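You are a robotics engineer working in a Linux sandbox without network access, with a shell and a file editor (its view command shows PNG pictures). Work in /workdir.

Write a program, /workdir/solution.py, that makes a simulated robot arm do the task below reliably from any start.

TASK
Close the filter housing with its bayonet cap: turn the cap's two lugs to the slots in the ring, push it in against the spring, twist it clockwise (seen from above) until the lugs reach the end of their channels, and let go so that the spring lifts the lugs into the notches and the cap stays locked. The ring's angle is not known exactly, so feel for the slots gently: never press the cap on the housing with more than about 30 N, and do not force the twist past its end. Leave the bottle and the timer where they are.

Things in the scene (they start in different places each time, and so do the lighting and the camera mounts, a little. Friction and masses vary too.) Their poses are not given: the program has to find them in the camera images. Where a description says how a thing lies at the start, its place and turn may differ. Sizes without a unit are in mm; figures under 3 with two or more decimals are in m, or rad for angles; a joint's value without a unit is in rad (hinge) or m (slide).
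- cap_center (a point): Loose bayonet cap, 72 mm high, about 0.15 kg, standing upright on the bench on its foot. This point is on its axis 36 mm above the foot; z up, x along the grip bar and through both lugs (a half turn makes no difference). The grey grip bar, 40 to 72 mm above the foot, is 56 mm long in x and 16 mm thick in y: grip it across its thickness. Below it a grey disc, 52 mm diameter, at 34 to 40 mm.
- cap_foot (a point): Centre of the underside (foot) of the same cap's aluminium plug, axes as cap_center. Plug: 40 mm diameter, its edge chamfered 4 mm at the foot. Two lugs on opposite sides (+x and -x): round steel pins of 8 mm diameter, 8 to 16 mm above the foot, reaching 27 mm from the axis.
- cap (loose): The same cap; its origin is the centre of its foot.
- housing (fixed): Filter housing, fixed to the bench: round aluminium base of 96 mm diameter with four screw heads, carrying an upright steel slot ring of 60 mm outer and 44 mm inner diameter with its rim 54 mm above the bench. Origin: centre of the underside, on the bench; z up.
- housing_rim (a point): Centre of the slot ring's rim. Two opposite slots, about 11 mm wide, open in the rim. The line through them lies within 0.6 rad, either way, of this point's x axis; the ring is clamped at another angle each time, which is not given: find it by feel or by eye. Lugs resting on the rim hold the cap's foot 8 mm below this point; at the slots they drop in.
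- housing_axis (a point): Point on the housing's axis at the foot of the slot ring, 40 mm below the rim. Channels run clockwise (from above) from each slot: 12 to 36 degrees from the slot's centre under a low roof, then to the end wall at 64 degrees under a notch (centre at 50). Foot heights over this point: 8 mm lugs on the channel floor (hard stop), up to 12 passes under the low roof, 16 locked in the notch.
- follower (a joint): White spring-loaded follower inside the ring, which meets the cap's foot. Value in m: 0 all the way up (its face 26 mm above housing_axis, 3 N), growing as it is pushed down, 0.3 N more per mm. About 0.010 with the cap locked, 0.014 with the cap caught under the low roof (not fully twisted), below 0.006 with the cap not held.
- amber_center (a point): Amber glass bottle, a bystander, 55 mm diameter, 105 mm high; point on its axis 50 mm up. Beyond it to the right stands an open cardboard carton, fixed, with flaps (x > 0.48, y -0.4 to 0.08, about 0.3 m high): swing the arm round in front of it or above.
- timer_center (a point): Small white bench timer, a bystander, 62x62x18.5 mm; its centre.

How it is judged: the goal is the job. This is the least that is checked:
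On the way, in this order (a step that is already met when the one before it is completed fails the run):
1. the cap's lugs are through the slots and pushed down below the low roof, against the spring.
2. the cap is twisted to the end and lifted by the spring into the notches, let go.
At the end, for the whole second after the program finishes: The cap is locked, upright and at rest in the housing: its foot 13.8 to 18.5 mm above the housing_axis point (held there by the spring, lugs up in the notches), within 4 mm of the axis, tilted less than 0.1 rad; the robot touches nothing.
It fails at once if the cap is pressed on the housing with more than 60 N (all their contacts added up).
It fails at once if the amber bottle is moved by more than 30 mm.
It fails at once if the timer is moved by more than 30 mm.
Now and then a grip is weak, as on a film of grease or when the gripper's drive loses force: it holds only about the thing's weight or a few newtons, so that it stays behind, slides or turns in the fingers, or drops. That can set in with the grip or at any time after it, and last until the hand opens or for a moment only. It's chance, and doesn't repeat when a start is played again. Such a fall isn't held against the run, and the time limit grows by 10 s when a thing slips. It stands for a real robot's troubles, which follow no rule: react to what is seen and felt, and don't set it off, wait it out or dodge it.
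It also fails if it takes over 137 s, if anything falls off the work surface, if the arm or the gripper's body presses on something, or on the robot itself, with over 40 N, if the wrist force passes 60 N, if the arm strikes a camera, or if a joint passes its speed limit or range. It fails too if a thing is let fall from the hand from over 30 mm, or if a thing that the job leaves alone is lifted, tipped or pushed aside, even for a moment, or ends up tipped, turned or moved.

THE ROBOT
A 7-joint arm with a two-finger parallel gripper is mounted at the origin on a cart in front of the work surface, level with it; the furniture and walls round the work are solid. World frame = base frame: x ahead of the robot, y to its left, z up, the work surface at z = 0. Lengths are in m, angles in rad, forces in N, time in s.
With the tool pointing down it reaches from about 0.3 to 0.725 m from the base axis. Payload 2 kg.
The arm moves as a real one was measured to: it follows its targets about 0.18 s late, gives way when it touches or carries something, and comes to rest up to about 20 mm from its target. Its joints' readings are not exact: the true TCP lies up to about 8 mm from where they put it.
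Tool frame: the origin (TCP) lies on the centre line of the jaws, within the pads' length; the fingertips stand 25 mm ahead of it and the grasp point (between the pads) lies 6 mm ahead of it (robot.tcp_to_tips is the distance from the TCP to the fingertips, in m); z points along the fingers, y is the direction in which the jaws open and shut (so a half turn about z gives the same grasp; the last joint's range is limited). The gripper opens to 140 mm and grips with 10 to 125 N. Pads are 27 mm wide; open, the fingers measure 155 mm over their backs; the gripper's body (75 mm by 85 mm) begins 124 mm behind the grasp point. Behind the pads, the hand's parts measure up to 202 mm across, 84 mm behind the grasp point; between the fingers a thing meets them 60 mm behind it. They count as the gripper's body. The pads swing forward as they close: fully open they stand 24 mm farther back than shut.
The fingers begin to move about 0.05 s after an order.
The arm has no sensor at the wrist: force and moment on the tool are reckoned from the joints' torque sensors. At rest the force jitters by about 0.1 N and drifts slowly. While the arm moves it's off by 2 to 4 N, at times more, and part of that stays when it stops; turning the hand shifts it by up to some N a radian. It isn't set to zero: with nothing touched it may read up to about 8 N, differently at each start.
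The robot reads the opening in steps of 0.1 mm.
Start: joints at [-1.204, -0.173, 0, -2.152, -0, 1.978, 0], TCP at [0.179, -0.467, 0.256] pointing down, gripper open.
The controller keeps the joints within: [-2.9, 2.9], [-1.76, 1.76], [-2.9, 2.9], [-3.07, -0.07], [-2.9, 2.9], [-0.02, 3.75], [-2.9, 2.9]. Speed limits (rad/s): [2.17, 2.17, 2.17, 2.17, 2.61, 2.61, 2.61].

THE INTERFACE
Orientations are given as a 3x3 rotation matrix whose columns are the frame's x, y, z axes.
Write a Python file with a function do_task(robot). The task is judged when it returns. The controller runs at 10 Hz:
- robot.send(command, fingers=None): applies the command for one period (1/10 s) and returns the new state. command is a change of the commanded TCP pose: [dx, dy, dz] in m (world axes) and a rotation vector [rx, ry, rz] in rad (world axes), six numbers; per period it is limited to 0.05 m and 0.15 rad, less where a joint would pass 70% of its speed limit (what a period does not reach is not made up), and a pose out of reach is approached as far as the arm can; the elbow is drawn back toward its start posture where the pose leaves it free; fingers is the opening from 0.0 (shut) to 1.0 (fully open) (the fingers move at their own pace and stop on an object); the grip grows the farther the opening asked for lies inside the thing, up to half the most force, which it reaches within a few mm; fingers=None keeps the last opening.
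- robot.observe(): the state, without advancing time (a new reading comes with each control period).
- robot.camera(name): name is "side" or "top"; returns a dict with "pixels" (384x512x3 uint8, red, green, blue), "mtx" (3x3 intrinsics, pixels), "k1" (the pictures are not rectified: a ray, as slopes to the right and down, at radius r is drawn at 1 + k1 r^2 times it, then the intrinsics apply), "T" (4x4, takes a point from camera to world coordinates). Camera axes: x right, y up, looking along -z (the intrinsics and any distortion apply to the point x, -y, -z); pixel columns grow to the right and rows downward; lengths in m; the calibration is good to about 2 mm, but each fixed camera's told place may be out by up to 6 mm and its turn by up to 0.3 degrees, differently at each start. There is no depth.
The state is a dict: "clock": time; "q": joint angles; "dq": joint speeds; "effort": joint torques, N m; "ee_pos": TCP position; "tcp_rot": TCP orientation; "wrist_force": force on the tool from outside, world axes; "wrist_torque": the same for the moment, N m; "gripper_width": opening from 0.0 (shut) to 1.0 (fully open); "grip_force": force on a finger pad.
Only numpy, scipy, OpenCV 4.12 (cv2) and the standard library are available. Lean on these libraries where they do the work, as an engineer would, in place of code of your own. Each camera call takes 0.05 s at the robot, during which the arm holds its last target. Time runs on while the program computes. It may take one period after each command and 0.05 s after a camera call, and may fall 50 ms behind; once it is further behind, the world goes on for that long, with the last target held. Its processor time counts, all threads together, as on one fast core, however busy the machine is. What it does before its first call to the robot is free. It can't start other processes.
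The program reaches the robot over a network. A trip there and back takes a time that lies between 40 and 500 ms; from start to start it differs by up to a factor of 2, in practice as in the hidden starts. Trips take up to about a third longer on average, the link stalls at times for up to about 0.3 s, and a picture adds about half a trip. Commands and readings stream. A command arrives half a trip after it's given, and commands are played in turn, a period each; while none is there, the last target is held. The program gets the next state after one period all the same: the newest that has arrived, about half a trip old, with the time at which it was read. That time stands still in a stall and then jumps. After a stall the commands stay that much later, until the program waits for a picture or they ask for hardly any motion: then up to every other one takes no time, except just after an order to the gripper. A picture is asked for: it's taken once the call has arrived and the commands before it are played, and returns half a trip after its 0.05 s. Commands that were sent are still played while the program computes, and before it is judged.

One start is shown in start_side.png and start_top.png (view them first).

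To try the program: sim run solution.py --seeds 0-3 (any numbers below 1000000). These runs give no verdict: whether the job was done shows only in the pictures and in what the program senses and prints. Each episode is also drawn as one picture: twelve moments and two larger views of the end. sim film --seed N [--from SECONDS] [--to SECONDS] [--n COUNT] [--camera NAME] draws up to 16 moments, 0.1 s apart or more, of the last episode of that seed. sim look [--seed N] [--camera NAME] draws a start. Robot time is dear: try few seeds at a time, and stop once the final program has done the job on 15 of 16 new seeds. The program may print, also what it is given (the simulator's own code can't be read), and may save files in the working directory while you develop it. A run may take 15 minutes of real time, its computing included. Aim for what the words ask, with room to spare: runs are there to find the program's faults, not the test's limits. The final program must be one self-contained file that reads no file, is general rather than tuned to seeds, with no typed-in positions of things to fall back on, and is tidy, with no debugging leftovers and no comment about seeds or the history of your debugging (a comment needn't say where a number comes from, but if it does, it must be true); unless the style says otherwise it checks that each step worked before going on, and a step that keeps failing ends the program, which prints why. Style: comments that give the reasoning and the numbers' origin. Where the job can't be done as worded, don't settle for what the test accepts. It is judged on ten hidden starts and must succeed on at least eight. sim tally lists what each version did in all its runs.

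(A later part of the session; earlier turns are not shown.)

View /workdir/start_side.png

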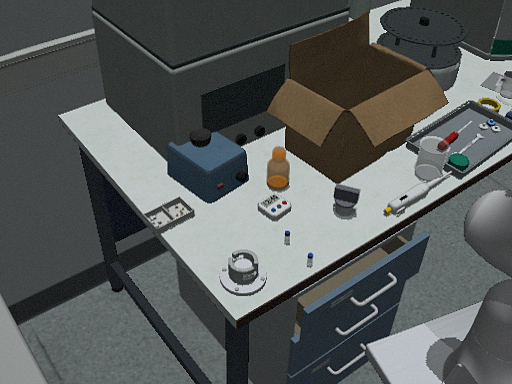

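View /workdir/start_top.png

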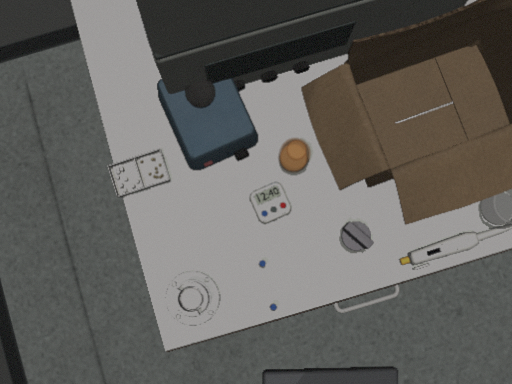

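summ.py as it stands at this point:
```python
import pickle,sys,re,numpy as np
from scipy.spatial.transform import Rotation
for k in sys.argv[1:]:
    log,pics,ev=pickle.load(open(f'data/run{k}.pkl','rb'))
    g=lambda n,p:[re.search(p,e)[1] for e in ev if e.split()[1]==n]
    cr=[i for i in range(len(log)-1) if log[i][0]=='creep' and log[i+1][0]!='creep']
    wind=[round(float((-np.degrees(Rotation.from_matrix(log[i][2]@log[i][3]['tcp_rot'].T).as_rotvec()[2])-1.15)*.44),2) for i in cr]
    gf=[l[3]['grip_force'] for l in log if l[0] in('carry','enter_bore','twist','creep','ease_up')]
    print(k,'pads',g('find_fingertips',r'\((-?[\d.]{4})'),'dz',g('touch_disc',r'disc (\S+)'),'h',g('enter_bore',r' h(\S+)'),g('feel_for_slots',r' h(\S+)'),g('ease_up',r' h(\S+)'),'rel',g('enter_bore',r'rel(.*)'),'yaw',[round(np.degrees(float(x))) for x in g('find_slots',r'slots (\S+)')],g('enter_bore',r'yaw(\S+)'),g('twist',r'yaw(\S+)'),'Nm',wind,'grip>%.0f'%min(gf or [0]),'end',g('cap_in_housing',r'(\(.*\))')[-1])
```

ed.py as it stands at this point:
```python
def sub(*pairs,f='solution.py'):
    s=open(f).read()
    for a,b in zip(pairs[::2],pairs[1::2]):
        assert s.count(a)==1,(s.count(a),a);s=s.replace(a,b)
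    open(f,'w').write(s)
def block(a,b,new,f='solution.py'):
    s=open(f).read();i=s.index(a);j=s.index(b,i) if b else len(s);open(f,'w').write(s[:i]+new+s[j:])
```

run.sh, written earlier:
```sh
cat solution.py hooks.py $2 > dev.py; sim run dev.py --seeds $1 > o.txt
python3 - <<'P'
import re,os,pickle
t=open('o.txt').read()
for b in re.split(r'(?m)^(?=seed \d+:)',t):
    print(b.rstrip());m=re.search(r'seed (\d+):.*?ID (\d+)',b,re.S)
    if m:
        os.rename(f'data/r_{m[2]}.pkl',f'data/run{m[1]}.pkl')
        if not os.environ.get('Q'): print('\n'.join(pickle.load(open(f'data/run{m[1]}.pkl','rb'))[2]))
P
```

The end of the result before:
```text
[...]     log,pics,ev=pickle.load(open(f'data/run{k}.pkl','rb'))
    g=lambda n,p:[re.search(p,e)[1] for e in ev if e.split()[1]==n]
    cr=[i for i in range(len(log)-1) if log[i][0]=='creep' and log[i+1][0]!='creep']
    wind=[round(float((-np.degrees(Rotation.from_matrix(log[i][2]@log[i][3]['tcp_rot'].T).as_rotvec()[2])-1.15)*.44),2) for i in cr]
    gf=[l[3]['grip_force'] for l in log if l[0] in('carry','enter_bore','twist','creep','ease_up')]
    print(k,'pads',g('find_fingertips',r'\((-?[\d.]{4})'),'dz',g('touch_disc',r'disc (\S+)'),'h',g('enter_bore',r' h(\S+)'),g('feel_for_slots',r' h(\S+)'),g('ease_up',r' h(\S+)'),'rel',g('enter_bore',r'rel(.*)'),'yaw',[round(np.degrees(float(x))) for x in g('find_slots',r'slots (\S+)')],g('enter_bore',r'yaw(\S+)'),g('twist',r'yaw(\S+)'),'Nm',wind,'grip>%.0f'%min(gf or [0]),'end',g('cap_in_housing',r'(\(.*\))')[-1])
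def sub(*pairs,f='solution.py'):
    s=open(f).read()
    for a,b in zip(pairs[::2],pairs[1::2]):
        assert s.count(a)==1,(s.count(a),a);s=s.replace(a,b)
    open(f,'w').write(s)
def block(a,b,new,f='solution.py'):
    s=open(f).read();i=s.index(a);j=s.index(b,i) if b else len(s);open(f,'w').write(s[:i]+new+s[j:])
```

```bash
cd /workdir && cat -n solution.py | sed -n 898,1100p; cat pl.py; python3 -c "
import pickle
print('\n'.join(pickle.load(open('data/run103.pkl','rb'))[2]))"
```

```text
   898	                if waited >= 7 and not held_back():
   899	                    break
   900	            else:
   901	                return True
   902	        return False
   903	
   904	    def twist(self):
   905	        """Turn the lugs along the channel floor until the end wall is felt."""
   906	        arm = self.arm
   907	        arm.unwind()
   908	        # Keep just enough push to hold down the spring, which gives 8.4 N here.
   909	        arm.move(at_height(arm.goal, arm.pos[2] - 9.0 / arm.STIFFNESS), speed=0.04)
   910	        if self.grip_weak():
   911	            self.regrip()
   912	        # Lugs that are too high would meet the roof's edge within a few degrees.
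   913	        if self.creep(self.slots - 7 * DEG, 1.5 * DEG):
   914	            raise StepFailed("the lugs do not pass under the low roof")
   915	        self.check_firm()
   916	        # The lugs' play in the slots leaves the wall uncertain by about 3 degrees.
   917	        arm.move(arm.goal, self.slots - FULL_TWIST + 6 * DEG, turn_rate=15 * DEG)
   918	        arm.wait(arm.LAG + 2)
   919	        at_end = self.creep(self.slots - FULL_TWIST - 6 * DEG, 1.0 * DEG)
   920	        self.check_firm()
   921	        if not at_end:
   922	            raise StepFailed("the end of the channels is not felt")
   923	        # Back off the wall towards the notch's centre, so the lugs rise freely.
   924	        arm.move(arm.goal, arm.yaw + 2 * DEG)
   925	
   926	    def ease_up(self, floor):
   927	        """Take the push off gradually, so the spring lifts the cap without a snap."""
   928	        self.go_to_height(floor + LOCKED - ON_FLOOR + self.arm.Z_PLAY / 2, speed=0.015)
   929	        self.arm.wait(self.arm.LAG + 3)
   930	        rise = self.height - floor
   931	        if abs(rise - (LOCKED - ON_FLOOR)) > 2.5 * MM:
   932	            raise StepFailed(f"the spring lifted the cap {rise / MM:.0f} mm instead of 8")
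   933	
   934	    def let_go(self):
   935	        arm = self.arm
   936	        arm.wait(arm.LAG, opening=JAWS_OPEN)
   937	        arm.zero_force = None
   938	        self.carrying = False
   939	        arm.steer(arm.tips(JAWS_OPEN))
   940	        # High enough for the side camera to see the cap below the fingers.
   941	        rise = 0.18 - self.shift[2] - arm.goal[2]
   942	        arm.move(self.back_along_hand(arm.goal, rise), speed=0.08)
   943	        arm.trim[:] = 0  # it was for the loaded hand
   944	        arm.wait(4)
   945	
   946	    def cap_locked(self, side):
   947	        """Seen with the hand away: is the cap held at the notches' height and angle?"""
   948	        score, foot, yaw = self.cap_in_housing(side)
   949	        notch = self.slots - NOTCH_TWIST
   950	        return (score > 0.4 and UNDER_ROOF + 0.75 * MM < foot[2] < LOCKED + 4 * MM
   951	                and abs(nearest_half_turn(yaw, notch) - notch) < 16 * DEG)
   952	
   953	    # -- the whole ------------------------------------------------------------
   954	
   955	    def fit_cap(self):
   956	        """Take the cap from where it stands, on the bench or in the ring, to the notches."""
   957	        arm = self.arm
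   958	        self.pick()
   959	        if self.cap_on_bench():
   960	            self.carry()
   961	            self.enter_bore()
   962	        else:
   963	            arm.press(self.push_force, wobble=True)
   964	        self.check_not_slid()  # or the heights below would be wrong
   965	        if not self.below_roof():
   966	            self.feel_for_slots()
   967	        if self.cap_on_bench() or self.cap[2] > (LOCKED + ON_FOLLOWER) / 2:
   968	            self.slots = arm.yaw  # the lugs have just come down them: feel beats sight
   969	        floor = self.height
   970	        self.twist()
   971	        self.ease_up(floor)
   972	
   973	    def run(self):
   974	        """After any failed step: put the cap somewhere safe, let go, look and try again."""
   975	        arm = self.arm
   976	        for tries_left in (3, 2, 1, 0):
   977	            trouble = None
   978	            try:
   979	                self.fit_cap()
   980	            except StepFailed as failure:
   981	                trouble = str(failure)
   982	                arm.unwind()
   983	                if self.carrying and self.holding():
   984	                    self.set_down()
   985	            self.let_go()
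   986	            side = self.look("side")
   987	            locked = self.cap_locked(side)
   988	            if locked and trouble is None:
   989	                print("The cap is locked.")
   990	                return
   991	            trouble = trouble or "the cap is not seen locked in the notches"
   992	            # Another try takes 30 to 50 s of the 137; don't stake a locked cap on that.
   993	            if not tries_left or arm.state["clock"] > (85 if locked else 105):
   994	                raise StepFailed(trouble + (", though the cap looks locked" if locked else ""))
   995	            print(f"Trying again: {trouble}.")
   996	            self.find_cap_again(side)
   997	
   998	
   999	def do_task(robot):
  1000	    cv2.setNumThreads(1)  # all threads' time counts, so more gain nothing
  1001	    try:
  1002	        Job(robot).run()
  1003	    except StepFailed as failure:
  1004	        print(f"Giving up: {failure}.")
import pickle,sys,numpy as np
from scipy.spatial.transform import Rotation
np.set_printoptions(precision=1,suppress=True,linewidth=200,sign=' ',floatmode='fixed')
def show(log,every=2,tags=None,t0=0,t1=999):
  for i,(t,p,R,s) in enumerate(log):
    if i%every==0 and (not tags or any(k in t for k in tags)) and t0<=s['clock']<=t1:
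        print('%-9s%5.1f'%(t[:9],s['clock']),s['ee_pos']*1e3,'e',(p-s['ee_pos'])*1e3,'y%.1f'%np.degrees(np.arctan2(s['tcp_rot'][1,0],s['tcp_rot'][0,0])),np.degrees(Rotation.from_matrix(R@s['tcp_rot'].T).as_rotvec()),'F',s['wrist_force'],'Tz%.2f w%.1f g%.0f'%(s['wrist_torque'][2],s['gripper_width']*140,s['grip_force']))
  1.0 locate (0.8140, [523.1  72.5   0. ], [519.4  66.5   0. ], 0.0000)
  1.1 find_slots -0.7854
  1.2 cap_in_housing (0.1799, [518.4  67.5  22. ], 0.4014) h231.1 yaw-69.0 F0.0 shift[-1.9 -3.   0. ] tool[ 0.   0.  23.7] rel[-342.4 -534.9]
  2.8 locate (1.0304, [467.5 213.1   0. ], [462.4 210.5   0. ], 1.0559)
  2.8 choose_lean -0.3142 h231.1 yaw-69.0 F0.0 shift[-1.9 -3.   0. ] tool[ 0.   0.  23.7] rel[-342.4 -534.9]
  9.6 find_fingertips (0.8440, [433.8 195.  122. ])
  9.6 sight_hand (, [445.5 187.4 122. ]) h122.0 yaw62.6 F0.0 shift[-11.7   7.6   0. ] tool[ 0.   0.  23.7] rel[-85.6 128.5]
 18.7 touch_disc 0.0020 h46.1 yaw61.1 F6.0 shift[-11.7   7.6   0. ] tool[ 0.   0.  23.7] rel[-55.  145.2]
 21.2 pick  h0.7 yaw62.0 F0.0 shift[-9.8  6.5 -2. ] tool[-18.4  -0.   66.6] rel[-51.7 141.6]
 27.6 carry  h81.3 yaw-45.5 F0.0 shift[-9.8  6.5 -2. ] tool[-18.4  -0.   66.6] rel[-6.4  5. ]
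 28.1 find_fingertips (0.6495, [521.1  67.2 123.3])
 28.1 sight_hand (, [532.8  61.7 125.3]) h78.1 yaw-45.4 F0.0 shift[-11.7   5.6  -2. ] tool[-18.4  -0.   66.6] rel[-1.8  4.6]
 28.1 sight_held_cap  h78.1 yaw-45.4 F0.0 shift[-11.7   5.6  -2. ] tool[-14.5   1.   67.8] rel[0.3 1.1]
 35.1 enter_bore  h22.1 yaw-45.9 F20.1 shift[-11.7   5.6  -2. ] tool[-14.5   1.   67.8] rel[-0.8 -1.1]
 39.5 creep False h22.5 yaw-52.9 F10.2 shift[-11.7   5.6  -2. ] tool[-14.5   1.   67.8] rel[-0.5 -0.2]
 47.6 creep True h22.4 yaw-96.8 F9.5 shift[-11.7   5.6  -2. ] tool[-14.5   1.   67.8] rel[-2.3  1.2]
 47.9 twist  h22.4 yaw-96.8 F9.5 shift[-11.7   5.6  -2. ] tool[-14.5   1.   67.8] rel[-2.3  1.2]
 53.8 let_go  h176.7 yaw-95.2 F0.0 shift[-11.7   5.6  -2. ] tool[ 0.   0.  23.7] rel[16.  27.9]
 54.4 cap_in_housing (0.6529, [519.4  67.5  30. ], 1.5010) h176.7 yaw-95.2 F0.0 shift[-11.7   5.6  -2. ] tool[ 0.   0.  23.7] rel[16.  27.9]
 54.5 cap_in_housing (0.6529, [519.4  67.5  30. ], 1.5010) h176.7 yaw-95.2 F0.0 shift[-11.7   5.6  -2. ] tool[ 0.   0.  23.7] rel[16.  27.9]
 54.5 choose_lean -0.3142 h176.7 yaw-95.2 F0.0 shift[-11.7   5.6  -2. ] tool[ 0.   0.  23.7] rel[16.  27.9]
 56.2 find_fingertips (0.8323, [515.7  95.  151.9])
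 56.2 sight_hand (, [524.5  90.1 153.9]) h151.9 yaw-96.1 F0.0 shift[-8.8  4.9 -2. ] tool[ 0.   0.  23.7] rel[-3.7 28.5]
 73.2 let_go  h161.7 yaw-97.6 F0.0 shift[-8.8  4.9 -2. ] tool[ 0.   0.  23.7] rel[14.1 18.1]
 73.8 cap_in_housing (0.6489, [520.4  66.5  29. ], 1.4661) h161.7 yaw-97.6 F0.0 shift[-8.8  4.9 -2. ] tool[ 0.   0.  23.7] rel[14.1 18.1]
 73.9 cap_in_housing (0.6489, [520.4  66.5  29. ], 1.4661) h161.7 yaw-97.6 F0.0 shift[-8.8  4.9 -2. ] tool[ 0.   0.  23.7] rel[14.1 18.1]
 73.9 choose_lean -0.3142 h161.7 yaw-97.6 F0.0 shift[-8.8  4.9 -2. ] tool[ 0.   0.  23.7] rel[14.1 18.1]
 75.6 find_fingertips (0.7540, [515.8  97.2 149.3])
 75.6 sight_hand (, [524.3  92.1 151.3]) h149.3 yaw-95.2 F0.0 shift[-8.6  5.2 -2. ] tool[ 0.   0.  23.7] rel[-3.6 30.7]
 89.8 let_go  h162.6 yaw-95.7 F0.0 shift[-8.6  5.2 -2. ] tool[ 0.   0.  23.7] rel[14.8 24.7]
 90.4 cap_in_housing (0.6537, [520.4  66.5  29. ], 1.4835) h162.6 yaw-95.7 F0.0 shift[-8.6  5.2 -2. ] tool[ 0.   0.  23.7] rel[14.8 24.7]
```

```bash
cd /workdir && python3 -c "
from pl import *
for k in (103,3):
  log=pickle.load(open(f'data/run{k}.pkl','rb'))[0]
  t=[l[3]['clock'] for l in log if l[0]=='twist'][-1]
  show(log,2,None,t-1.5,t+6.5);print()
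"; grep -h "" o.txt | head; python3 summ.py 100 101 102 104 105 106 107 3
```

```text
creep     46.5 [ 531.0   69.6   93.2] e [ 8.8 -1.4 -7.3] y-96.5 [ 0.4 -0.2 -2.5] F [-2.1  3.0 10.2] Tz0.04 w13.6 g64
creep     46.8 [ 531.0   69.7   93.3] e [ 8.8 -1.5 -7.3] y-96.7 [ 0.5 -0.3 -2.2] F [-2.3  3.3  9.8] Tz-0.02 w13.6 g64
creep     47.0 [ 531.0   69.7   93.3] e [ 8.8 -1.5 -7.3] y-96.7 [ 0.5 -0.3 -2.2] F [-2.0  3.1  9.8] Tz0.03 w13.6 g64
creep     47.0 [ 531.0   69.7   93.3] e [ 8.9 -1.5 -7.3] y-96.7 [ 0.5 -0.3 -2.2] F [-2.1  3.1  9.6] Tz0.02 w13.6 g64
creep     47.3 [ 531.0   69.7   93.2] e [ 8.9 -1.5 -7.3] y-96.7 [ 0.5 -0.3 -2.2] F [-2.1  3.1  9.6] Tz0.03 w13.6 g64
creep     47.5 [ 531.0   69.7   93.3] e [ 8.9 -1.5 -7.3] y-96.7 [ 0.5 -0.3 -2.2] F [-2.2  3.2  9.6] Tz0.02 w13.6 g64
twist     47.7 [ 531.0   69.7   93.3] e [ 8.5 -1.3 -7.3] y-96.7 [ 0.5 -0.2  1.6] F [-2.1  3.2  9.6] Tz0.02 w13.6 g64
go_to_hei 47.9 [ 531.0   69.7   93.3] e [ 8.3 -1.3 -7.1] y-96.7 [ 0.5 -0.2  3.2] F [-2.0  3.2  9.6] Tz0.02 w13.6 g64
go_to_hei 48.2 [ 531.0   69.8   93.3] e [ 8.3 -1.4 -5.5] y-96.3 [ 0.5 -0.4  2.7] F [-2.9  0.1 10.5] Tz-0.12 w13.6 g64
go_to_hei 48.4 [ 531.1   69.6   93.3] e [ 8.1 -1.2 -2.8] y-95.2 [ 0.5 -0.7  1.8] F [-2.1 -0.4  9.2] Tz-0.05 w13.6 g64
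go_to_hei 48.5 [ 531.1   69.6   93.3] e [ 8.2 -1.1  0.8] y-95.0 [ 0.5 -0.7  1.6] F [-1.9 -0.5  8.7] Tz-0.02 w13.6 g64
go_to_hei 48.7 [ 531.1   69.5   93.3] e [ 8.3 -1.1  4.8] y-94.9 [ 0.5 -0.7  1.5] F [-2.0 -0.5  8.8] Tz-0.03 w13.6 g64
go_to_hei 48.9 [ 531.2   69.5   93.5] e [ 8.2 -1.1  8.6] y-94.9 [ 0.5 -0.7  1.5] F [-2.5 -0.7  7.5] Tz-0.05 w13.6 g64
go_to_hei 49.1 [ 531.5   69.6   94.1] e [ 8.1 -1.1 11.6] y-94.7 [ 0.5 -0.7  1.3] F [-4.3 -1.0  6.5] Tz-0.19 w13.6 g64
go_to_hei 49.4 [ 531.6   69.4   95.6] e [ 8.3 -0.9 12.9] y-94.5 [ 0.5 -0.7  1.1] F [-4.9  0.5  6.1] Tz-0.42 w13.6 g64
go_to_hei 49.5 [ 531.6   69.5   97.9] e [ 8.5 -1.0 12.2] y-94.4 [ 0.5 -0.7  1.0] F [-3.6  0.8  3.7] Tz-0.26 w13.6 g64
ease_up   49.8 [ 531.6   69.5   98.1] e [ 8.8 -0.9 12.1] y-94.3 [ 0.5 -0.7  0.9] F [-3.6  0.4  2.9] Tz-0.16 w13.6 g64
ease_up   50.0 [ 531.6   69.5   98.3] e [ 9.2 -0.9 12.0] y-94.3 [ 0.5 -0.7  0.9] F [-3.5  0.6  2.4] Tz-0.18 w13.6 g64
ease_up   50.1 [ 531.6   69.5   98.4] e [ 9.5 -0.9 11.9] y-94.3 [ 0.5 -0.7  0.9] F [-3.7  0.5  2.3] Tz-0.17 w13.6 g64
ease_up   50.4 [ 531.6   69.5   98.4] e [ 9.7 -0.8 11.9] y-94.3 [ 0.5 -0.7  0.9] F [-3.5  0.4  2.4] Tz-0.16 w13.6 g64
ease_up   50.5 [ 531.6   69.5   98.4] e [ 9.8 -0.8 11.9] y-94.2 [ 0.5 -0.7  0.8] F [-3.6  0.3  2.3] Tz-0.16 w13.6 g64
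ease_up   50.8 [ 531.6   69.5   98.4] e [ 9.8 -0.8 11.9] y-94.2 [ 0.5 -0.7  0.8] F [-3.5  0.4  2.4] Tz-0.15 w13.6 g64
ease_up   51.0 [ 531.6   69.5   98.4] e [ 9.8 -0.8 11.9] y-94.2 [ 0.5 -0.7  0.8] F [-3.5  0.3  2.3] Tz-0.16 w13.6 g64
let_go    51.1 [ 531.6   69.5   98.4] e [ 9.9 -0.9 11.9] y-94.2 [ 0.5 -0.7 -0.0] F [-3.6  0.3  2.4] Tz-0.15 w13.6 g64
let_go    51.3 [ 531.5   69.6   98.4] e [10.0 -0.9 11.9] y-94.2 [ 0.5 -0.8 -0.0] F [-8.7  4.3  1.7] Tz-0.40 w15.9 g8
let_go    51.5 [ 530.6   75.2   98.6] e [11.0 -6.5 11.7] y-93.8 [ 0.3 -0.8 -0.4] F [-2.4  2.8  1.0] Tz0.15 w42.0 g1
let_go    51.7 [ 530.7   75.2   98.7] e [11.0 -6.6 11.6] y-93.8 [ 0.3 -0.8 -0.4] F [-1.8  3.1  0.3] Tz0.28 w42.0 g0
let_go    52.0 [ 530.7   75.2   98.7] e [11.2 -6.5 11.6] y-93.8 [ 0.3 -0.8 -0.4] F [-1.7  2.9  0.3] Tz0.27 w42.0 g0
let_go    52.1 [ 530.7   75.2   98.7] e [11.5 -4.9 16.5] y-93.8 [ 0.3 -0.8 -0.4] F [-1.8  3.0  0.4] Tz0.27 w42.0 g0
let_go    52.4 [ 530.7   75.2   98.7] e [11.9 -0.8 29.1] y-93.8 [ 0.3 -0.8 -0.4] F [-1.8  3.0  0.1] Tz0.29 w42.0 g0
let_go    52.5 [ 530.8   75.4   98.8] e [ 12.2   4.7  46.7] y-93.8 [ 0.3 -0.8 -0.4] F [-2.2  1.7 -1.1] Tz0.24 w42.0 g0
let_go    52.7 [ 531.3   76.5  100.4] e [ 12.3  10.0  64.9] y-94.0 [ 0.2 -0.8 -0.3] F [-2.0  1.4 -3.7] Tz0.33 w42.0 g0
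let_go    53.0 [ 540.1   78.6  120.1] e [  4.0  14.1  64.2] y-94.6 [ 0.5 -0.1  0.1] F [ 1.9 -1.2  2.1] Tz0.38 w42.0 g0
let_go    53.2 [ 540.8   83.8  140.4] e [  3.7  13.9  59.4] y-94.9 [ 0.5 -0.1  0.5] F [ 0.1  0.4 -0.3] Tz0.17 w42.0 g1
let_go    53.3 [ 541.1   88.8  155.8] e [  3.6  11.9  53.2] y-95.0 [ 0.7 -0.1  0.6] F [-1.4 -1.2 -1.2] Tz0.28 w42.0 g1
let_go    53.5 [ 543.1   94.4  177.6] e [-7.9  5.9 27.0] y-95.3 [ 0.7  0.2  0.7] F [ 0.6  1.0  1.5] Tz-0.02 w42.0 g0
let_go    53.8 [ 547.0   95.8  197.2] e [-11.8   4.5   7.3] y-95.5 [ 0.8  0.7  0.7] F [ 0.1 -0.2  3.6] Tz0.05 w42.0 g0

creep     51.2 [ 486.8  271.5   93.0] e [-0.2  2.5 -7.6] y-75.2 [ 0.4 -0.5 -3.1] F [-0.2 -2.3  9.4] Tz0.59 w13.6 g64
creep     51.4 [ 486.7  271.5   93.0] e [-0.0  2.5 -7.6] y-75.7 [ 0.4 -0.5 -2.5] F [-0.0 -2.1  8.3] Tz0.71 w13.6 g64
creep     51.6 [ 486.6  271.5   93.0] e [ 0.1  2.6 -7.6] y-75.7 [ 0.4 -0.4 -2.5] F [-0.2 -1.6  8.1] Tz0.70 w13.6 g64
creep     51.7 [ 486.6  271.5   93.0] e [ 0.2  2.6 -7.6] y-75.7 [ 0.4 -0.4 -2.5] F [-0.4 -2.0  7.9] Tz0.71 w13.6 g64
creep     52.0 [ 486.6  271.5   93.0] e [ 0.2  2.7 -7.6] y-75.7 [ 0.4 -0.4 -2.5] F [-0.3 -1.8  7.9] Tz0.72 w13.6 g64
creep     52.1 [ 486.6  271.5   93.0] e [ 0.3  2.7 -7.6] y-75.7 [ 0.4 -0.4 -2.5] F [-0.5 -1.9  7.9] Tz0.71 w13.6 g64
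creep     52.3 [ 486.6  271.5   93.0] e [ 0.3  2.7 -7.6] y-75.7 [ 0.4 -0.4 -2.5] F [-0.4 -1.8  7.9] Tz0.70 w13.6 g64
twist     52.5 [ 486.6  271.5   93.0] e [ 1.1  2.8 -7.6] y-75.7 [ 0.4 -0.4  1.5] F [-0.4 -1.7  8.1] Tz0.72 w13.6 g64
go_to_hei 52.7 [ 486.6  271.5   93.0] e [ 1.4  2.9 -7.4] y-75.7 [ 0.4 -0.4  3.1] F [-0.5 -1.7  8.1] Tz0.71 w13.6 g64
go_to_hei 52.9 [ 486.5  271.6   93.1] e [ 1.5  2.8 -5.8] y-75.6 [ 0.4 -0.3  3.0] F [ 0.0 -2.8  8.3] Tz0.61 w13.6 g64
go_to_hei 53.2 [ 486.3  271.6   93.0] e [ 1.6  2.7 -3.0] y-74.0 [ 0.2  0.1  1.6] F [-0.6 -2.9  7.5] Tz0.36 w13.6 g64
go_to_hei 53.3 [ 486.3  271.7   93.0] e [ 1.7  2.7  0.6] y-73.9 [ 0.2  0.1  1.4] F [-0.6 -2.6  7.8] Tz0.34 w13.6 g64
go_to_hei 53.5 [ 486.3  271.7   93.1] e [ 1.7  2.7  4.5] y-73.9 [ 0.2  0.1  1.4] F [-0.4 -2.9  6.4] Tz0.32 w13.6 g64
go_to_hei 53.7 [ 486.3  271.8   93.4] e [ 1.9  2.7  8.2] y-73.8 [ 0.2  0.1  1.4] F [-0.3 -3.1  5.2] Tz0.29 w13.5 g64
go_to_hei 53.9 [ 486.5  271.9   94.7] e [  2.0   2.8  10.5] y-73.6 [ 0.3  0.0  1.2] F [-0.3 -2.9  4.3] Tz0.28 w13.5 g64
go_to_hei 54.2 [ 486.6  271.9   97.5] e [  2.1   2.9  10.4] y-73.4 [ 0.3  0.0  1.0] F [-0.2 -4.2  5.1] Tz0.28 w13.5 g64
go_to_hei 54.3 [ 486.6  271.9   99.9] e [ 2.1  2.9  9.7] y-73.3 [ 0.3  0.0  0.8] F [ 0.1 -3.9  4.8] Tz0.27 w13.5 g64
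ease_up   54.5 [ 486.6  271.9  101.3] e [ 2.1  3.0  8.5] y-73.1 [ 0.3  0.0  0.7] F [ 0.7 -2.4  2.2] Tz0.15 w13.5 g64
ease_up   54.8 [ 486.7  271.9  101.3] e [ 2.3  3.1  8.5] y-73.1 [ 0.3  0.0  0.7] F [ 0.5 -2.2  1.8] Tz0.15 w13.5 g64
ease_up   54.9 [ 486.7  271.9  101.3] e [ 2.6  3.3  8.5] y-73.1 [ 0.3  0.0  0.7] F [ 0.4 -2.2  1.7] Tz0.16 w13.5 g63
ease_up   55.1 [ 486.7  271.9  101.3] e [ 2.8  3.4  8.5] y-73.1 [ 0.3  0.0  0.7] F [ 0.5 -2.2  1.4] Tz0.15 w13.5 g63
ease_up   55.3 [ 486.7  271.9  101.3] e [ 2.9  3.4  8.4] y-73.1 [ 0.3  0.0  0.7] F [ 0.6 -2.1  1.3] Tz0.14 w13.5 g63
ease_up   55.5 [ 486.7  271.9  101.3] e [ 3.0  3.5  8.4] y-73.1 [ 0.3  0.0  0.7] F [ 0.6 -2.0  1.1] Tz0.13 w13.5 g63
ease_up   55.7 [ 486.7  271.9  101.3] e [ 3.0  3.5  8.4] y-73.1 [ 0.3  0.0  0.7] F [ 0.5 -2.2  1.2] Tz0.13 w13.5 g63
let_go    56.0 [ 486.7  271.9  101.4] e [ 3.1  3.5  8.4] y-73.1 [ 0.3  0.0  0.7] F [ 0.4 -2.0  1.1] Tz0.13 w13.5 g63
let_go    56.2 [ 486.6  272.1  101.3] e [ 3.2  3.3  8.5] y-73.1 [ 0.3  0.0  0.6] F [ 0.2 -0.8  0.6] Tz0.05 w25.5 g0
let_go    56.4 [ 488.5  273.1  103.0] e [ 1.3  2.4  6.8] y-73.0 [ 0.2  0.2  0.6] F [ 1.5 -1.8 -1.3] Tz0.03 w42.0 g0
let_go    56.5 [ 488.9  273.2  103.3] e [ 1.1  2.4  6.4] y-73.0 [ 0.2  0.3  0.6] F [ 1.6 -1.9 -1.6] Tz0.06 w42.0 g0
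let_go    56.8 [ 488.9  273.2  103.3] e [ 1.2  2.4  6.4] y-73.0 [ 0.2  0.3  0.6] F [ 2.0 -1.8 -1.3] Tz0.05 w42.0 g0
let_go    57.0 [ 488.9  273.2  103.3] e [  1.7   0.9  11.3] y-73.0 [ 0.2  0.3  0.6] F [ 1.9 -1.9 -1.5] Tz0.04 w42.0 g0
let_go    57.1 [ 489.0  273.3  103.4] e [ 2.8 -3.1 24.0] y-73.0 [ 0.2  0.3  0.6] F [ 2.1 -1.8 -1.4] Tz0.06 w42.0 g0
let_go    57.4 [ 489.3  273.9  104.6] e [ 4.1 -9.2 40.5] y-72.9 [ 0.1  0.3  0.6] F [ 1.6 -1.4 -1.8] Tz0.04 w42.0 g0
let_go    57.5 [ 490.5  275.6  111.1] e [  4.7 -17.1  53.9] y-72.7 [-0.1  0.1  0.3] F [ 1.7 -0.1 -0.3] Tz0.04 w42.0 g0
let_go    57.7 [ 492.2  273.1  122.8] e [  4.8 -20.6  61.4] y-72.4 [-0.2  0.1  0.0] F [ 2.7 -1.2 -0.5] Tz0.06 w42.0 g0
let_go    57.9 [ 495.0  265.6  146.5] e [  3.5 -17.9  53.2] y-72.0 [-0.4  0.2 -0.3] F [ 2.0  0.2  0.6] Tz0.05 w42.0 g0
let_go    58.1 [ 496.9  259.0  168.0] e [  2.4 -14.2  40.9] y-71.7 [-0.5  0.4 -0.6] F [-0.7  0.5  0.4] Tz-0.00 w42.0 g0
let_go    58.3 [ 498.4  254.0  184.9] e [ -3.4 -17.7  19.6] y-71.6 [-0.6  0.4 -0.7] F [ 1.4  0.1 -0.1] Tz0.03 w42.0 g0
let_go    58.5 [ 499.7  250.3  197.3] e [ -4.7 -14.1   7.2] y-71.5 [-0.6  0.4 -0.7] F [ 1.5  0.1 -0.0] Tz0.03 w42.0 g0

seed 106: ran (78.12 s, 2.43 s of it while the program computed)
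  peaks (forces smoothed over 0.04 s; joint_speed as a share of its limit): {'wrist_N': 18.32, 'joint_speed': 0.28}
  printed:
    Trying again: the grip has lost its force.
    The cap is locked.
    ID 4209326
seed 106 drawn, picture: /workdir/pics/film_65_106.png
1 run
100 pads ['0.83', '0.86'] dz ['0.0034'] h ['22.3'] [] ['30.8'] rel ['[0.8 2.2]'] yaw [23] ['23.7'] ['-31.5'] Nm [0.17, 0.34] grip>63 end (0.8853, [557.2 175.1  30. ], 2.6354)
101 pads ['0.80', '0.86'] dz ['0.0031'] h ['22.2'] [] ['30.6'] rel ['[0.4 1.9]'] yaw [32] ['31.7'] ['-24.5'] Nm [0.05, 0.35] grip>63 end (1.0025, [570.6 144.5  31.5], 2.7576)
102 pads ['0.87', '0.84'] dz ['0.0035'] h ['18.6'] [] ['27.3'] rel ['[5.5 2.6]'] yaw [17] ['15.6'] ['-38.7'] Nm [0.19, 0.32] grip>30 end (0.8422, [431.9 151.   29. ], 2.5133)
104 pads ['0.83', '0.85'] dz ['0.0038'] h ['21.3'] [] ['29.7'] rel ['[2.8 0.3]'] yaw [-13] ['-13.5'] ['-66.5'] Nm [0.2, 0.46] grip>64 end (0.6312, [459.9  89.6  29. ], 2.0944)
105 pads ['0.85', '0.83'] dz ['0.0033'] h ['21.4'] [] ['30.0'] rel ['[3.8 0.7]'] yaw [-9] ['-10.1'] ['-62.4'] Nm [0.2, 0.33] grip>64 end (0.6359, [479.7  26.8  29. ], 2.1293)
106 pads ['0.93', '0.78', '0.88'] dz ['0.0032'] h ['21.5'] [] ['31.1'] rel ['[2.3 0.2]'] yaw [-26] ['-24.8'] ['-79.5'] Nm [-0.06, 0.56] grip>4 end (0.7254, [525.1  75.4  29.5], 1.8151)
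107 pads ['0.82', '0.82'] dz ['0.0040'] h ['21.1'] [] ['29.4'] rel ['[ 3.5 -1.9]'] yaw [-54] ['-55.2'] ['-109.4'] Nm [0.14, 0.36] grip>64 end (0.8403, [484.   42.5  28.5], 1.1170)
3 pads ['0.83', '0.74'] dz ['0.0019'] h ['21.9'] [] ['30.6'] rel ['[0.8 0.8]'] yaw [-22] ['-22.9'] ['-75.6'] Nm [0.36, 0.58] grip>63 end (0.8677, [483.6 274.7  28.5], 1.9373)
```

```bash
cd /workdir && python3 - <<'P'
from ed import *
block('    def ease_up(self, floor):','    def let_go(self):','''    def ease_up(self, floor):
        """Take the push off gradually; returns whether the cap was felt to rise into the notches."""
        self.go_to_height(floor + LOCKED - ON_FLOOR + self.arm.Z_PLAY / 2, speed=0.015)
        self.arm.wait(self.arm.LAG + 3)
        return abs(self.height - floor - (LOCKED - ON_FLOOR)) < 2.5 * MM

''')
block('    def cap_locked(self, side):','    # -- the whole','''    def cap_locked(self, side, felt_rise):
        """Seen with the hand away: is the cap held at the notches' height and angle?"""
        score, foot, yaw = self.cap_in_housing(side)
        # Heights are seen to within 1.5 mm. A hand that drags can keep the cap down
        # until it lets go; the picture alone must then rule out the low roof.
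        lowest = UNDER_ROOF + (0.75 if felt_rise else 2.25) * MM
        notch = self.slots - NOTCH_TWIST
        return (score > 0.4 and lowest < foot[2] < LOCKED + 4 * MM
                and abs(nearest_half_turn(yaw, notch) - notch) < 16 * DEG)

''')
sub('''        """Take the cap from where it stands, on the bench or in the ring, to the notches."""''','''        """Take the cap from the bench or the ring to the notches; returns ease_up()'s result."""''',
'''        self.twist()
        self.ease_up(floor)''','''        self.twist()
        return self.ease_up(floor)''',
'''            trouble = None
            try:
                self.fit_cap()''','''            trouble, felt_rise = None, False
            try:
                felt_rise = self.fit_cap()''',
'self.cap_locked(side)\n','self.cap_locked(side, felt_rise)\n')
P
python3 -m pyflakes solution.py; awk 'length>105{print FILENAME": "FNR": "length}' solution.py
python3 - <<'P'
import re,ast
s=open('/workdir/solution.py').read();t=ast.parse(s)
names=set()
for n in ast.walk(t):
    if isinstance(n,(ast.FunctionDef,ast.ClassDef)): names.add(n.name)
    if isinstance(n,ast.Name) and isinstance(n.ctx,ast.Store): names.add(n.id)
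    if isinstance(n,ast.Attribute) and isinstance(n.ctx,ast.Store): names.add(n.attr)
print([n for n in names if len(re.findall(r'\b'+n+r'\b',s))<2])
P
grep -n -i -e seed -e debug -e todo solution.py
Q=1 bash run.sh 200-207 | grep -v -e drawn -e ID -e printed; python3 summ.py 200 201 202 203 204 205 206 207
```

```text
['do_task']

seed 200: ran (62.53 s, 2.25 s of it while the program computed)
  peaks (forces smoothed over 0.04 s; joint_speed as a share of its limit): {'wrist_N': 14.56, 'joint_speed': 0.28}
    The cap is locked.
seed 201: ran (56.95 s, 2.38 s of it while the program computed)
  peaks (forces smoothed over 0.04 s; joint_speed as a share of its limit): {'wrist_N': 15.47, 'joint_speed': 0.37}
    The cap is locked.
seed 202: ran (61.27 s, 2.46 s of it while the program computed)
  peaks (forces smoothed over 0.04 s; joint_speed as a share of its limit): {'wrist_N': 17.12, 'joint_speed': 0.29}
    The cap is locked.
seed 203: ran (57.37 s, 2.27 s of it while the program computed)
  peaks (forces smoothed over 0.04 s; joint_speed as a share of its limit): {'wrist_N': 18.11, 'joint_speed': 0.3}
    The cap is locked.
seed 204: ran (61.37 s, 2.13 s of it while the program computed)
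  peaks (forces smoothed over 0.04 s; joint_speed as a share of its limit): {'wrist_N': 20.25, 'joint_speed': 0.28}
    The cap is locked.
seed 205: ran (65.83 s, 2.39 s of it while the program computed)
  peaks (forces smoothed over 0.04 s; joint_speed as a share of its limit): {'wrist_N': 12.67, 'joint_speed': 0.31}
    The cap is locked.
seed 206: ran (61.34 s, 2.31 s of it while the program computed)
  peaks (forces smoothed over 0.04 s; joint_speed as a share of its limit): {'wrist_N': 13.61, 'joint_speed': 0.34}
    The cap is locked.
seed 207: ran (65.22 s, 2.33 s of it while the program computed)
  peaks (forces smoothed over 0.04 s; joint_speed as a share of its limit): {'wrist_N': 14.53, 'joint_speed': 0.34}
    The cap is locked.
8 run
200 pads ['0.73', '0.80'] dz ['0.0030'] h ['20.2'] [] ['28.6'] rel ['[ 1.  -0.9]'] yaw [-27] ['-26.9'] ['-81.1'] Nm [0.09, 0.32] grip>23 end (0.8549, [479.7 267.1  30. ], 1.8500)
201 pads ['0.77', '0.91'] dz ['0.0032'] h ['21.8'] [] ['30.4'] rel ['[0.8 1.6]'] yaw [36] ['36.5'] ['-18.7'] Nm [0.13, 0.37] grip>63 end (0.9540, [454.7 313.7  33. ], 2.8449)
202 pads ['0.88', '0.77'] dz ['0.0033'] h ['21.7'] [] ['30.1'] rel ['[2.4 0.5]'] yaw [-21] ['-20.3'] ['-74.5'] Nm [0.18, 0.33] grip>64 end (0.7207, [477.   76.5  29. ], 1.9373)
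203 pads ['0.76', '0.87'] dz ['0.0029'] h ['22.1'] [] ['30.6'] rel ['[-0.5  1.3]'] yaw [0] ['0.7'] ['-53.7'] Nm [0.07, 0.28] grip>63 end (0.9591, [415.7 227.9  30.5], 2.2340)
204 pads ['0.84', '0.90'] dz ['0.0037'] h ['42.8'] ['21.2'] ['29.9'] rel ['[1.7 0.5]'] yaw [-5] ['-6.5'] ['-57.0'] Nm [0.19, 0.42] grip>64 end (0.7587, [402.9 158.6  28.5], 2.1817)
205 pads ['0.83', '0.85'] dz ['0.0029'] h ['22.5'] [] ['31.0'] rel ['[-1.3  0. ]'] yaw [39] ['38.0'] ['-17.3'] Nm [0.12, 0.29] grip>63 end (0.7227, [518.8 308.1  31. ], 2.9322)
206 pads ['0.84', '0.82'] dz ['0.0038'] h ['19.0'] [] ['28.3'] rel ['[1.  0.5]'] yaw [-12] ['-12.3'] ['-65.5'] Nm [0.13, 0.35] grip>21 end (0.9035, [470.2 175.9  28.5], 2.0420)
207 pads ['0.81', '0.95'] dz ['0.0036'] h ['21.5'] [] ['29.9'] rel ['[1.7 1.9]'] yaw [38] ['38.6'] ['-16.5'] Nm [0.21, 0.41] grip>63 end (0.8334, [439.6 254.2  32.5], 2.8972)
```

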